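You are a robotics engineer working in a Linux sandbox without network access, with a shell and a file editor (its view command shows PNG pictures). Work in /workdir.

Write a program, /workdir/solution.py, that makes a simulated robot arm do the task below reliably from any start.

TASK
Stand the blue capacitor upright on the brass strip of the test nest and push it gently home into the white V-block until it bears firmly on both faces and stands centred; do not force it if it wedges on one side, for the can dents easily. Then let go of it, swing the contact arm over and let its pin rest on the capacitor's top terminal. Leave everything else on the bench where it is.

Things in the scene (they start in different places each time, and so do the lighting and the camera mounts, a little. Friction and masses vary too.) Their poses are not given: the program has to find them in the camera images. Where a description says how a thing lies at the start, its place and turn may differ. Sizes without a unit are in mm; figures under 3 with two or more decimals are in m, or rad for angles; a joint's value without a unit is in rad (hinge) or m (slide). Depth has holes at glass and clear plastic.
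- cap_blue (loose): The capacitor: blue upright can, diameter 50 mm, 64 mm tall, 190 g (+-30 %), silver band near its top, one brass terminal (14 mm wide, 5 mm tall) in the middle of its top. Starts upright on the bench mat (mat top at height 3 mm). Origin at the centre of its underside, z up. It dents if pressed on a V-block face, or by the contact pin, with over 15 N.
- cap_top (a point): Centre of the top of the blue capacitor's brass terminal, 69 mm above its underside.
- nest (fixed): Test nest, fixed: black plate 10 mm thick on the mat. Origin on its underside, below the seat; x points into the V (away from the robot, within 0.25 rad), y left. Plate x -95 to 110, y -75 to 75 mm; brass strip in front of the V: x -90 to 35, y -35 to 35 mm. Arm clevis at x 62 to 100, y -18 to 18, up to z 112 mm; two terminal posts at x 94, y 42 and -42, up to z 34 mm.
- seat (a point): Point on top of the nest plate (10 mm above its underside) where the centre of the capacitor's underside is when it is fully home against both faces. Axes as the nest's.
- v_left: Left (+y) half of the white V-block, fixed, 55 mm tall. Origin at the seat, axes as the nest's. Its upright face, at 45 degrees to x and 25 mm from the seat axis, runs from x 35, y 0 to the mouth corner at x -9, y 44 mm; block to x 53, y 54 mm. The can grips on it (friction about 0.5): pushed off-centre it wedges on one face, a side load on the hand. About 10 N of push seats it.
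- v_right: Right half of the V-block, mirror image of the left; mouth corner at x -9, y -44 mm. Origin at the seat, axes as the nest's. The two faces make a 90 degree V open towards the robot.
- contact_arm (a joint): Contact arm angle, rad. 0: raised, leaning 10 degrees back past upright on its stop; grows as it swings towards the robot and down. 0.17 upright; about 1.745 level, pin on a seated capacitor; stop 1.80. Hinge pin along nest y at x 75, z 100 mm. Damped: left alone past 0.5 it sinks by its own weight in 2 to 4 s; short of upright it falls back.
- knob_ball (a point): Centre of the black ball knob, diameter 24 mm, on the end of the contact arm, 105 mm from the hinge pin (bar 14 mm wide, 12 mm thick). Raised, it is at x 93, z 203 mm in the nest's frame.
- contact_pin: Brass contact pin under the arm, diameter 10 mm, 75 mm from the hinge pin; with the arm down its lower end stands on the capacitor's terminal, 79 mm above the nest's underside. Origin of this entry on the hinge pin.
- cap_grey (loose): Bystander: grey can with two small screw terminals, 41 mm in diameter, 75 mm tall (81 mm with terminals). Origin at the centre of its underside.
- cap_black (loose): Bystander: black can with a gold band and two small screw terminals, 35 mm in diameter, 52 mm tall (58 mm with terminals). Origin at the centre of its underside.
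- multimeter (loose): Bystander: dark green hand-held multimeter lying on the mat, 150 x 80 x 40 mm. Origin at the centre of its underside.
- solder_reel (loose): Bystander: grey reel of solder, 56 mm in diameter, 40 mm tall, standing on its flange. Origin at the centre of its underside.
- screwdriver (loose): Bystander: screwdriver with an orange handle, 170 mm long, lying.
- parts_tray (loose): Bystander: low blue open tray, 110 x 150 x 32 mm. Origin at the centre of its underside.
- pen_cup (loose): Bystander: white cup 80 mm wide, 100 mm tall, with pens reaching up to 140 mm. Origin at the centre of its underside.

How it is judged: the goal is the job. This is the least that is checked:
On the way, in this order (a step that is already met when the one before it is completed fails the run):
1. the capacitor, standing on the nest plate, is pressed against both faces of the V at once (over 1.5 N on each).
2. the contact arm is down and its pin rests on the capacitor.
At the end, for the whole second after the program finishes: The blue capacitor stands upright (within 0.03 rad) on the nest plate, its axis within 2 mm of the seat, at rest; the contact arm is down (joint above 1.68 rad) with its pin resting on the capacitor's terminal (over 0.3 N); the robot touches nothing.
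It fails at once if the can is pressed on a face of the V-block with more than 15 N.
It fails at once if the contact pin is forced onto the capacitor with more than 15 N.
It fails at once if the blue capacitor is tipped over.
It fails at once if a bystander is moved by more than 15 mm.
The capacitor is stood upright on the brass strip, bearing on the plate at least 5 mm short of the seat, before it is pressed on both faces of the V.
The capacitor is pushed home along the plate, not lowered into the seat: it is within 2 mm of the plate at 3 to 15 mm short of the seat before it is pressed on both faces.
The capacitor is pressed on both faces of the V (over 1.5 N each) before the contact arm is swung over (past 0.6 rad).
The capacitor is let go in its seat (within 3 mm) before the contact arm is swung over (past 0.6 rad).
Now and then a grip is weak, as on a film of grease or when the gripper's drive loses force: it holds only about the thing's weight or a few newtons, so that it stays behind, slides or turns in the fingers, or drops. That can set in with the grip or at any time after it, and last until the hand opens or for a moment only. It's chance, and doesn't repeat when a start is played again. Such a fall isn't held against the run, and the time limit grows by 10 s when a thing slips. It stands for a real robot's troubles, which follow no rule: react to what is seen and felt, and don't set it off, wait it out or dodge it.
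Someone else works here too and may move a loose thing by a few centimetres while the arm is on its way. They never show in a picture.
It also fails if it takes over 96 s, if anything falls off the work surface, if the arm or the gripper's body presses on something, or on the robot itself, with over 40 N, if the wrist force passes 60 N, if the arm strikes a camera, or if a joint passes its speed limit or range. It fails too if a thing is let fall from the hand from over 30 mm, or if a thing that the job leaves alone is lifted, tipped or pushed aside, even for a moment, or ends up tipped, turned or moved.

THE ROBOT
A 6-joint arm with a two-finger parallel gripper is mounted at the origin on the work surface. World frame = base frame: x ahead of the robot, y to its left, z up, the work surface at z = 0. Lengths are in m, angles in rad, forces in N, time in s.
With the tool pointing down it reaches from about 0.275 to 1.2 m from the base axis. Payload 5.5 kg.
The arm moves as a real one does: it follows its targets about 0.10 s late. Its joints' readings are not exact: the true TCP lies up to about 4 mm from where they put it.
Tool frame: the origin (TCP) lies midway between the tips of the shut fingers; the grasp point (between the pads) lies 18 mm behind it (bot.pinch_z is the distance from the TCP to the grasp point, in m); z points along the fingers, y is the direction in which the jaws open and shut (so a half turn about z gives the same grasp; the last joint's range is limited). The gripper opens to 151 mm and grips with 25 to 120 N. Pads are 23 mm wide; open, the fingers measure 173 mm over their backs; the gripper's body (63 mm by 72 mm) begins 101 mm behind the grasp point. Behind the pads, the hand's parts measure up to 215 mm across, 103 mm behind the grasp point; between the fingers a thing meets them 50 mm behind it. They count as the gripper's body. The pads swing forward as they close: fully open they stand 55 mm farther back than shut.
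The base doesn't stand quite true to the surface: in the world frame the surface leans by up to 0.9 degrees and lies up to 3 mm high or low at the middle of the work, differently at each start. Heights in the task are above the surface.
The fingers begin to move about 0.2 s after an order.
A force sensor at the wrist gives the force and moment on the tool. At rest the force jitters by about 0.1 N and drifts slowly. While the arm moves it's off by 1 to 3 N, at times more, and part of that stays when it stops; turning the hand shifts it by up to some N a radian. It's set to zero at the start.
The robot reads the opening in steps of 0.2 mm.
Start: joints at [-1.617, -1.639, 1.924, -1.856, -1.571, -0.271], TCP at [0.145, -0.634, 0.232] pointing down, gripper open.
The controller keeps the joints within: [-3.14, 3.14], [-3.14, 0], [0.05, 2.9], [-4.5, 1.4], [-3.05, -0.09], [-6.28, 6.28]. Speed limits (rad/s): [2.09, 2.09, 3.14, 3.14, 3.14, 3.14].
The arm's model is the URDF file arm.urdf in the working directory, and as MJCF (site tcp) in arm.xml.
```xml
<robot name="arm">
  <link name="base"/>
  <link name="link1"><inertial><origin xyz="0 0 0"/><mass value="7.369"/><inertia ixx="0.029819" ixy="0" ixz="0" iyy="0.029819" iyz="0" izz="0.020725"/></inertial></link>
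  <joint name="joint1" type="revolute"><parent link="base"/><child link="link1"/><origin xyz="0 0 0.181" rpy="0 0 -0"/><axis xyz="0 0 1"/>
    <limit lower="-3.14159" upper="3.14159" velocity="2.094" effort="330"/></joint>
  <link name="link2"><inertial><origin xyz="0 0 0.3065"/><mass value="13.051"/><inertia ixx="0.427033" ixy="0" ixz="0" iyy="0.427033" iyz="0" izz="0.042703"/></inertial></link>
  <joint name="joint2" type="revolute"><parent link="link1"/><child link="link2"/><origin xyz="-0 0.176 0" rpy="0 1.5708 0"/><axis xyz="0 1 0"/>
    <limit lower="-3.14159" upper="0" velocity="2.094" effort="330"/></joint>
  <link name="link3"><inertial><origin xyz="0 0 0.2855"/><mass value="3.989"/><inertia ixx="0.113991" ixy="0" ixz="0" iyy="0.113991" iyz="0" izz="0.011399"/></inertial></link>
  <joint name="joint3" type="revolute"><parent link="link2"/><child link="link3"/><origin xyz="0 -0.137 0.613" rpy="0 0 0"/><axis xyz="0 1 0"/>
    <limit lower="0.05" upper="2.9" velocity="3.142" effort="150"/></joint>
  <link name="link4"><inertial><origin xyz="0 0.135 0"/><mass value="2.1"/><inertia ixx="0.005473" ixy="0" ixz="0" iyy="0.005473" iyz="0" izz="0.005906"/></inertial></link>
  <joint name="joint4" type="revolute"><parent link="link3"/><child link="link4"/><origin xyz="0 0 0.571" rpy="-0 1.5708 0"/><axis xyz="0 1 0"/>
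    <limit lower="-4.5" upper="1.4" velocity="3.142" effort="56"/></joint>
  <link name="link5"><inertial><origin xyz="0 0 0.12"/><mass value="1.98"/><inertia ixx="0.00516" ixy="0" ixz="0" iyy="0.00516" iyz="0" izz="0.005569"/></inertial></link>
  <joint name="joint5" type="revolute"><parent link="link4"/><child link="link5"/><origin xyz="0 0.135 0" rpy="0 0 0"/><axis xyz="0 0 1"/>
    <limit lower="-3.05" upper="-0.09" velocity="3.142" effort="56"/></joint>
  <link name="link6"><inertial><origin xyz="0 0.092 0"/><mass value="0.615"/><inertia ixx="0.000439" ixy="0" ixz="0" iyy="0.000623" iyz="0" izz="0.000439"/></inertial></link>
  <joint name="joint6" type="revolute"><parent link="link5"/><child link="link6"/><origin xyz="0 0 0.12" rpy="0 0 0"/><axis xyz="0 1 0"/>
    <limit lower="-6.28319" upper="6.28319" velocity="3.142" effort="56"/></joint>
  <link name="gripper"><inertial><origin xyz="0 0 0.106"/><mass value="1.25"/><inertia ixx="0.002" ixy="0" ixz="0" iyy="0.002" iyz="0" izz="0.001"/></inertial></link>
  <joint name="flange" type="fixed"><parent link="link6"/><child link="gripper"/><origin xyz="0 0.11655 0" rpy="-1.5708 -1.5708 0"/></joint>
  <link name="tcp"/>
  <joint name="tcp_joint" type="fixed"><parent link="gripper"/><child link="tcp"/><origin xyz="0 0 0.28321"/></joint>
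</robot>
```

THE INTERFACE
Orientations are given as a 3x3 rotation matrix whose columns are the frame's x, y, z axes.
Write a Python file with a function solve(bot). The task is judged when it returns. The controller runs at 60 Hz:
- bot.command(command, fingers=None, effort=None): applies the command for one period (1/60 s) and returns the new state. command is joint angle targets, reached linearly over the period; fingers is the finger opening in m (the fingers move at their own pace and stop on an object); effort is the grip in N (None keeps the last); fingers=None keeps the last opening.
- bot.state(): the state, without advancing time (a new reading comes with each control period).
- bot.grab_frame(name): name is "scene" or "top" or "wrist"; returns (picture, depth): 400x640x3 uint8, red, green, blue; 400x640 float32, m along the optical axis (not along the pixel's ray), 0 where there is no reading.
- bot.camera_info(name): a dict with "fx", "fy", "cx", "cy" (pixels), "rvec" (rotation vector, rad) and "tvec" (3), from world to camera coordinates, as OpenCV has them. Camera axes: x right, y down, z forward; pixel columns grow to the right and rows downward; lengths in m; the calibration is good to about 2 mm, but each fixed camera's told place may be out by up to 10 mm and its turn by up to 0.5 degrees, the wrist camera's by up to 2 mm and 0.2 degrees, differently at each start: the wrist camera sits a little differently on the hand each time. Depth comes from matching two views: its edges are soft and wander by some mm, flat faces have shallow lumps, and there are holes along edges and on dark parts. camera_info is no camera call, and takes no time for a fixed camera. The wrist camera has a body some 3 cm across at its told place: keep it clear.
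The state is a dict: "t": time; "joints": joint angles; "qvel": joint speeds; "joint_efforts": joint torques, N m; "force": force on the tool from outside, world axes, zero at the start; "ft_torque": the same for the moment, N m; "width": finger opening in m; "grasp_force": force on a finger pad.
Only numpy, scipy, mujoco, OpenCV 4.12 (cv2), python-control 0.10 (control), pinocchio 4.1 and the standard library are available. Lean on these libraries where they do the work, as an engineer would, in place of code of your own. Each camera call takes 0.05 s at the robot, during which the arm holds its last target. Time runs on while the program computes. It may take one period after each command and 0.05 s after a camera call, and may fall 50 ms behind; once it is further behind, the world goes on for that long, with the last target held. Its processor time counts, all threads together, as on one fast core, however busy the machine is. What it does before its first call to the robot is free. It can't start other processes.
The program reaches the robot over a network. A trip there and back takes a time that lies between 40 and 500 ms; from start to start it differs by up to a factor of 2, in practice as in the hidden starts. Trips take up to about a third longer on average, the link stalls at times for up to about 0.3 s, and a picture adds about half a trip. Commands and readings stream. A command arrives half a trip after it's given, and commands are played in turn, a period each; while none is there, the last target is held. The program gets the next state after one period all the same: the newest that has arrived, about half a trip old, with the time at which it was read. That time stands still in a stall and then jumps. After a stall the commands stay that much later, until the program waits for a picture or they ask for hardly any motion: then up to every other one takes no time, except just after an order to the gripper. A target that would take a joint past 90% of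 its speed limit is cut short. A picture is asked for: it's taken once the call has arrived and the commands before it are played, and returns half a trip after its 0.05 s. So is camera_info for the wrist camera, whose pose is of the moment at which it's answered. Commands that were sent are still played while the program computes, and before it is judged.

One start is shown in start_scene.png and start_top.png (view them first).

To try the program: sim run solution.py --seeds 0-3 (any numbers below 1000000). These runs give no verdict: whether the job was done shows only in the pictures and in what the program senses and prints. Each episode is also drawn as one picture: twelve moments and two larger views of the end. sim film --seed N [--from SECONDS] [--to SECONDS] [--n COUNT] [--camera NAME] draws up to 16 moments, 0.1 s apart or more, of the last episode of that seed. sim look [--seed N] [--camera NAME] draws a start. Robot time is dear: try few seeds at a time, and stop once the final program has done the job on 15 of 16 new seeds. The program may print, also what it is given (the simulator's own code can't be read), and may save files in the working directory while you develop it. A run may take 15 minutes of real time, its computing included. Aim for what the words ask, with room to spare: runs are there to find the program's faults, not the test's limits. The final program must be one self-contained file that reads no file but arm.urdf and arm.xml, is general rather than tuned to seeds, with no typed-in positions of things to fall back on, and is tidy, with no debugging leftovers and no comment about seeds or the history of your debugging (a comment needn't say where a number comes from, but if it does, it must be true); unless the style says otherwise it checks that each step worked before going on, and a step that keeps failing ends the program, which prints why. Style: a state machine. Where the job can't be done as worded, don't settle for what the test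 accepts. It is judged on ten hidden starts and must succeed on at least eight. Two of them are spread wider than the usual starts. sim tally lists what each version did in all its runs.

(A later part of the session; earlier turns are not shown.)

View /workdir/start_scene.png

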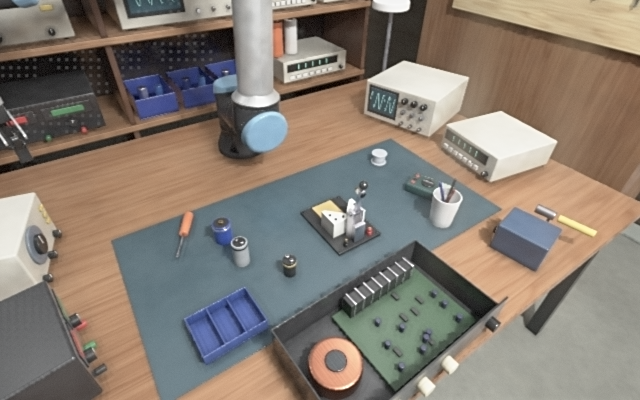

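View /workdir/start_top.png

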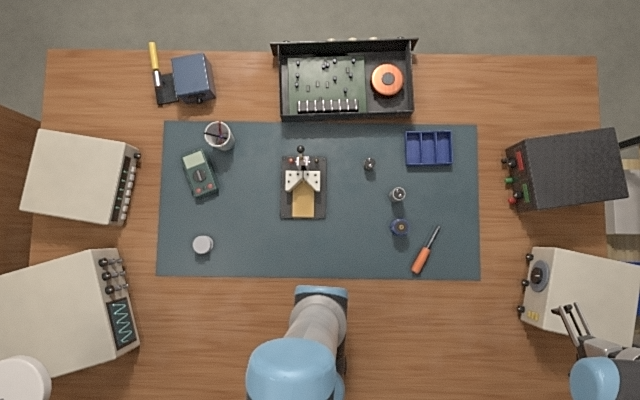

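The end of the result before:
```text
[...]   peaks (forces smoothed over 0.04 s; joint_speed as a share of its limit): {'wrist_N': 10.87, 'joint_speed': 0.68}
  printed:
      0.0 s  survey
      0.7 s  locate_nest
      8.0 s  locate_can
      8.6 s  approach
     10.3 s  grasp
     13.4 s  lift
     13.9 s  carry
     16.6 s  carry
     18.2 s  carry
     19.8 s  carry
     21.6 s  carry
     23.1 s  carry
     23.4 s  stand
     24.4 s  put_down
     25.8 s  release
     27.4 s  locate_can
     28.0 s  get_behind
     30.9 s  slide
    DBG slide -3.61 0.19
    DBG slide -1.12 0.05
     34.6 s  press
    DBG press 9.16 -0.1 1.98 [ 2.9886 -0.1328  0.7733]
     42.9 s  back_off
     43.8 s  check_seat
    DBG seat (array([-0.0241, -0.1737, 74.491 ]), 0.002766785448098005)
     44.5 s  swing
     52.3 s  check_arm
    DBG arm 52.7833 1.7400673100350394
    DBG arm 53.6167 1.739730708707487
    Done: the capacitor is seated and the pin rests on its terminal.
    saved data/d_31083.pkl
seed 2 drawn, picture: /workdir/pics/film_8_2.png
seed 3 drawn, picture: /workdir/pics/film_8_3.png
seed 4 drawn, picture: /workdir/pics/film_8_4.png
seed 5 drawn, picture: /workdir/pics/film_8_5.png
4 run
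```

```bash
cd /workdir; python an.py 44730 log 32 42 15;  python an.py 44730 log 21.4 24 5; python an.py 17909 pics | cut -c1-170
```

View /workdir/m.png

```text
[' 32.0 s  press']
32.04 [-39.68  -0.53  34.17] [-39.42  -0.52  34.15] [-0.65 -0.12 -0.36] [0.01 0.31 0.  ] -0.0 0.1
32.29 [-39.68  -0.53  34.17] [-39.68  -0.54  34.17] [-0.55  0.12 -0.31] [ 0.03  0.21 -0.  ] 0.0 0.0
32.54 [-39.59  -0.53  34.17] [-39.68  -0.52  34.17] [-0.32 -0.05 -0.41] [ 0.01  0.2  -0.01] 0.0 0.0
32.79 [-39.36  -0.53  34.17] [-39.55  -0.5   34.17] [-0.41  0.07 -0.11] [ 0.01  0.21 -0.  ] -0.0 0.0
33.03 [-39.14  -0.52  34.18] [-39.39  -0.53  34.15] [-0.63  0.04 -0.4 ] [0.04 0.3  0.01] -0.0 0.2
33.29 [-38.91  -0.51  34.18] [-39.15  -0.51  34.17] [-0.48  0.08 -0.16] [ 0.01  0.31 -0.  ] -0.0 0.1
33.53 [-38.69  -0.51  34.18] [-38.92  -0.51  34.17] [-0.57 -0.08 -0.1 ] [ 0.    0.31 -0.  ] -0.0 0.1
33.79 [-38.46  -0.5   34.19] [-38.71  -0.52  34.15] [-0.5  -0.07 -0.4 ] [0.01 0.31 0.  ] -0.0 0.1
34.04 [-38.24  -0.5   34.19] [-38.52  -0.5   34.15] [-1.3  -0.18  0.06] [-0.06  0.58 -0.01] 0.0 0.5
34.28 [-38.02  -0.51  34.2 ] [-38.38  -0.52  34.12] [-2.31 -0.45  0.66] [-0.2   0.99 -0.02] 0.0 1.0
34.54 [-37.83  -0.54  34.21] [-38.26  -0.57  34.09] [-3.26 -0.77  1.55] [-0.37  1.41 -0.02] 0.0 1.6
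34.79 [-37.76  -0.6   34.24] [-38.13  -0.62  34.09] [-4.22 -1.05  1.89] [-0.49  1.72 -0.03] 0.0 2.0
35.05 [-37.74  -0.66  34.27] [-38.13  -0.68  34.07] [-4.44 -0.92  1.99] [-0.46  1.77 -0.04] 0.0 2.1
35.29 [-37.73  -0.73  34.3 ] [-38.12  -0.72  34.1 ] [-4.31 -0.96  1.73] [-0.44  1.75 -0.04] 0.0 2.0
35.54 [-37.66  -0.79  34.32] [-38.1   -0.78  34.12] [-4.22 -0.82  1.39] [-0.34  1.73 -0.03] 0.0 2.0
35.78 [-37.51  -0.82  34.34] [-38.08  -0.78  34.1 ] [-4.94 -0.63  2.01] [-0.26  1.95 -0.02] 0.0 2.3
36.02 [-37.38  -0.85  34.38] [-38.02  -0.8   34.09] [-5.73 -0.6   2.64] [-0.19  2.35 -0.01] 0.0 2.8
36.30 [-37.28  -0.87  34.42] [-37.97  -0.81  34.09] [-6.68 -0.05  3.35] [-0.1   2.72 -0.01] -0.0 3.3
36.54 [-37.2   -0.88  34.46] [-37.96  -0.79  34.07] [-7.42 -0.13  3.57] [-0.05  2.93 -0.  ] -0.0 3.6
36.79 [-37.13  -0.88  34.51] [-37.93  -0.8   34.1 ] [-7.75 -0.11  3.54] [-0.03  3.08 -0.01] -0.0 3.7
36.95 [-37.07  -0.87  34.56] [-37.92  -0.78  34.1 ] [-7.88  0.02  3.32] [-0.05  3.15 -0.  ] -0.0 3.8
37.29 [-37.04  -0.87  34.59] [-37.93  -0.76  34.09] [-7.91 -0.2   3.48] [-0.07  3.23 -0.01] -0.0 3.9
37.54 [-36.98  -0.88  34.63] [-37.89  -0.78  34.13] [-8.25 -0.29  3.23] [-0.11  3.31 -0.01] -0.0 4.0
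37.80 [-36.93  -0.89  34.67] [-37.87  -0.77  34.15] [-8.59 -0.16  3.18] [-0.13  3.38 -0.01] -0.0 4.1
38.04 [-36.89  -0.9   34.71] [-37.89  -0.76  34.15] [-8.45 -0.32  2.85] [-0.13  3.44 -0.01] -0.0 4.2
38.28 [-36.85  -0.91  34.74] [-37.86  -0.78  34.19] [-8.67 -0.48  2.46] [-0.12  3.49 -0.01] -0.0 4.2
38.53 [-36.81  -0.93  34.77] [-37.85  -0.79  34.18] [-8.82 -0.23  2.61] [-0.11  3.56 -0.02] -0.0 4.3
38.79 [-36.77  -0.94  34.8 ] [-37.85  -0.79  34.19] [-8.86 -0.29  2.39] [-0.1   3.6  -0.02] -0.0 4.3
39.04 [-36.74  -0.96  34.83] [-37.85  -0.78  34.2 ] [-9.13 -0.33  2.34] [-0.08  3.64 -0.01] -0.0 4.4
39.29 [-36.71  -0.97  34.86] [-37.85  -0.79  34.2 ] [-9.03 -0.05  2.06] [-0.08  3.67 -0.01] -0.0 4.4
39.54 [-36.68  -0.97  34.88] [-37.82  -0.8   34.22] [-9.17  0.01  2.04] [-0.07  3.7  -0.01] -0.0 4.5
39.80 [-36.65  -0.98  34.9 ] [-37.84  -0.79  34.21] [-9.11 -0.37  2.02] [-0.08  3.73 -0.01] -0.0 4.5
40.04 [-36.63  -0.98  34.93] [-37.82  -0.79  34.23] [-9.41 -0.08  1.73] [-0.07  3.77 -0.01] -0.0 4.5
40.29 [-36.61  -0.99  34.95] [-37.84  -0.79  34.21] [-9.31 -0.23  1.84] [-0.07  3.79  0.  ] -0.0 4.5
40.53 [-36.58  -1.    34.96] [-37.81  -0.78  34.24] [-9.31 -0.11  1.75] [-0.08  3.82  0.01] -0.0 4.6
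['DBG press 9.28 -0.15 2.05 [ 3.0987 -0.4716  0.796 ]']
40.78 [-37.05  -1.    34.97] [-37.82  -0.78  34.23] [-9.51 -0.2   1.56] [-0.08  3.83 -0.01] -0.0 4.6
[' 41.0 s  back_off']
41.04 [-38.17  -1.    34.97] [-38.06  -0.83  34.37] [-4.41 -0.66 -1.97] [-0.14  1.94 -0.01] -0.0 2.1
41.29 [-45.58  -1.    34.97] [-38.79  -0.97  34.86] [ 0.87 -0.26  0.08] [ 0.01  0.09 -0.  ] 0.0 0.0
41.52 [-45.04  -0.91  58.06] [-45.24  -0.93  35.03] [-1.01  0.25 -0.98] [ 0.02  0.29 -0.  ] 0.0 0.0
41.79 [-44.18  -0.75  95.49] [-45.25  -0.85  57.97] [-0.01 -0.52 -1.03] [ 0.   0.2 -0. ] 0.0 0.0
[' 42.0 s  check_seat']
[' 21.4 s  put_down']
21.83 [-36.34  -0.48  36.49] [-36.46  -0.42  36.38] [-0.18 -0.36 -1.35] [ 0.01  0.05 -0.01] 48.3 52.1
21.92 [-36.34  -0.48  36.49] [-36.47  -0.44  36.37] [-0.04 -0.61 -1.68] [ 0.01  0.05 -0.  ] 48.3 52.1
22.01 [-36.34  -0.48  36.49] [-36.47  -0.45  36.37] [ 0.08 -0.36 -1.33] [ 0.    0.05 -0.01] 48.3 52.1
22.10 [-36.34  -0.48  36.39] [-36.48  -0.43  36.37] [-0.14 -0.3  -1.51] [0.01 0.04 0.01] 48.3 52.1
22.18 [-36.34  -0.48  36.14] [-36.47  -0.42  36.38] [ 0.01 -0.21 -1.49] [ 0.01  0.05 -0.01] 48.3 52.1
22.27 [-36.34  -0.48  35.89] [-36.45  -0.43  36.36] [-0.11 -0.07 -1.42] [0.01 0.04 0.  ] 48.3 52.1
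22.35 [-36.34  -0.48  35.64] [-36.44  -0.43  36.16] [-0.22 -0.09 -1.32] [ 0.01  0.05 -0.  ] 48.3 52.1
22.43 [-36.34  -0.48  35.39] [-36.43  -0.43  35.96] [-0.25 -0.12 -1.58] [ 0.01  0.05 -0.  ] 48.3 52.1
22.50 [-36.34  -0.48  35.14] [-36.44  -0.46  35.73] [-0.07 -0.19 -1.58] [ 0.01  0.05 -0.  ] 48.3 52.1
22.60 [-36.34  -0.48  34.89] [-36.47  -0.43  35.45] [-0.23 -0.26 -1.3 ] [ 0.01  0.06 -0.01] 48.3 52.1
22.68 [-36.34  -0.48  34.64] [-36.48  -0.43  35.2 ] [-0.28 -0.24 -1.33] [0.02 0.05 0.01] 48.3 52.1
22.76 [-36.34  -0.48  34.39] [-36.47  -0.42  34.97] [ 0.06 -0.01 -1.4 ] [ 0.01  0.05 -0.01] 48.3 52.1
22.83 [-36.34  -0.48  34.35] [-36.39  -0.45  34.83] [-0.73  0.25  2.13] [ 0.1   0.31 -0.01] 48.3 52.2
22.93 [-36.34  -0.48  34.83] [-36.15  -0.55  34.77] [-1.16  0.5   6.04] [ 0.15  0.55 -0.01] 48.3 52.6
[' 22.9 s  release']
23.01 [-36.34  -0.48  34.83] [-35.96  -0.61  34.74] [-1.11  0.36  7.16] [ 0.17  0.63 -0.02] 48.3 52.8
23.09 [-36.34  -0.48  34.83] [-36.07  -0.59  34.82] [ 0.46 -0.29  0.35] [-0.08 -0.09  0.  ] 48.3 52.3
23.18 [-36.34  -0.48  34.83] [-36.29  -0.48  34.84] [ 0.27 -0.07 -0.09] [-0.04 -0.03  0.01] 48.3 52.2
23.23 [-36.34  -0.48  34.83] [-36.31  -0.5   34.83] [ 0.29  0.17 -0.49] [-0.04 -0.02  0.01] 48.3 52.2
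23.32 [-36.34  -0.48  34.83] [-36.37  -0.47  34.82] [ 0.06  0.01 -0.07] [ 0.02  0.06 -0.  ] 54.8 0.0
23.41 [-36.34  -0.48  34.83] [-36.35  -0.47  34.84] [-0.08  0.03 -0.09] [0.02 0.06 0.  ] 68.1 0.0
23.52 [-36.34  -0.48  34.83] [-36.33  -0.49  34.84] [ 0.2  -0.04 -0.35] [0.01 0.05 0.  ] 78.0 0.0
23.58 [-36.34  -0.48  34.83] [-36.34  -0.48  34.84] [ 0.09 -0.16 -0.31] [ 0.02  0.06 -0.  ] 78.0 0.0
23.68 [-36.34  -0.48  35.26] [-36.36  -0.47  34.82] [ 0.22  0.01 -0.49] [0.   0.05 0.  ] 78.0 0.0
23.75 [-36.34  -0.48  39.71] [-36.34  -0.49  34.84] [ 0.02  0.14 -0.35] [ 0.01  0.05 -0.01] 78.0 0.0
23.85 [-36.34  -0.48  47.99] [-36.44  -0.47  35.08] [-0.12  0.13 -1.01] [0.01 0.05 0.  ] 78.0 0.0
23.91 [-36.33  -0.48  58.86] [-36.56  -0.43  36.62] [ 0.04  0.33 -1.28] [0.01 0.06 0.  ] 78.0 0.0
4.7 can None nest (array([ 0.,  0., -0.]), -0.0)
8.6 can (array([ -22.69, -375.96,   64.68]), 'hand', array([  2.59,   7.3 , 135.31]), array([  -0.05,   -0.45, -100.  ]), np.float64(64.6)) nest None
10.4 can (array([  -5.32, -381.07,   64.95]), 'hand', array([17.37,  5.09, 27.75]), array([   0.05,    0.01, -100.  ]), np.float64(64.6)) nest None
12.4 can (array([  -5.32, -380.74,   64.86]), 'hand', array([-0.  , -0.32, 28.09]), array([   0.17,   -0.15, -100.  ]), np.float64(64.7)) nest None
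14.7 can (array([  -5.83, -380.43,   65.05]), 'hand', array([ -0.52,  -0.31, -40.19]), array([  -0.12,    0.13, -100.  ]), np.float64(64.7)) nest None
15.8 can (array([  -5.52, -381.04,   65.  ]), 'hand', array([ -0.58,   0.06, -39.75]), array([  -0.15,    0.22, -100.  ]), np.float64(64.7)) nest None
17.2 can (array([  -5.31, -380.66,   86.17]), 'hand', array([ -0.57,   0.06, -39.75]), array([  -0.21,    0.  , -100.  ]), np.float64(85.9)) nest None
19.7 can (array([ -28.25, -245.65,   85.51]), 'hand', array([ -0.54,   0.15, -39.76]), array([  -0.05,    0.04, -100.  ]), np.float64(85.3)) nest None
22.0 can (array([ -60.94, -110.61,   85.41]), 'hand', array([ -0.53,   0.16, -39.73]), array([  -0.21,   -0.14, -100.  ]), np.float64(85.1)) nest None
24.0 can (array([-76.62, -46.05,  86.07]), 'hand', array([ -0.58,   0.12, -39.75]), array([   0.1 ,    0.08, -100.  ]), np.float64(85.7)) nest (array([-0.25, -0.68,  0.41
25.7 can (array([-61.83,   0.23,  86.25]), 'hand', array([ -0.45,   0.08, -39.75]), array([   0.05,   -0.09, -100.  ]), np.float64(85.9)) nest (array([-0.79, -0.39,  0.39
27.2 can (array([-36.94,  -0.43,  76.29]), 'hand', array([ -0.46,   0.1 , -39.77]), array([   0.05,   -0.12, -100.  ]), np.float64(76.0)) nest (array([-0.86, -0.17,  0.3 
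30.9 can (array([-36.18,  -0.46,  74.75]), 'hand', array([ 0.16,  0.13, 35.42]), array([   0.19,   -0.22, -100.  ]), np.float64(74.7)) nest (array([-0.35, -0.13,  0.06]),
32.5 can (array([-35.98,  -0.8 ,  75.05]), 'hand', array([43.66,  1.21, 32.  ]), array([  4.68,   0.05, -99.89]), np.float64(74.7)) nest (array([-0.24, -0.42,  0.35]), -0
36.7 can (array([-6.97, -0.44, 75.04]), 'hand', array([ 37.57,   0.01, -39.07]), array([  4.43,   0.07, -99.9 ]), np.float64(74.7)) nest (array([-0.83, -0.23,  0.34]), -0
38.4 can (array([-1.88, -0.38, 75.  ]), 'hand', array([ 37.59,   0.1 , -39.05]), array([  4.44,  -0.07, -99.9 ]), np.float64(74.7)) nest (array([-0.88, -0.22,  0.32]), 0.
48.3 can (array([-0.41, -0.31, 74.84]), 'hand', array([41.42,  0.71, 32.37]), array([  4.51,   0.24, -99.9 ]), np.float64(74.7)) nest (array([-0.32, -0.08,  0.13]), 0.000
56.9 can None nest (array([ 0.69,  0.16, -0.34]), -0.0002)
57.8 can None nest (array([ 0.73,  0.16, -0.29]), -0.0003)
```

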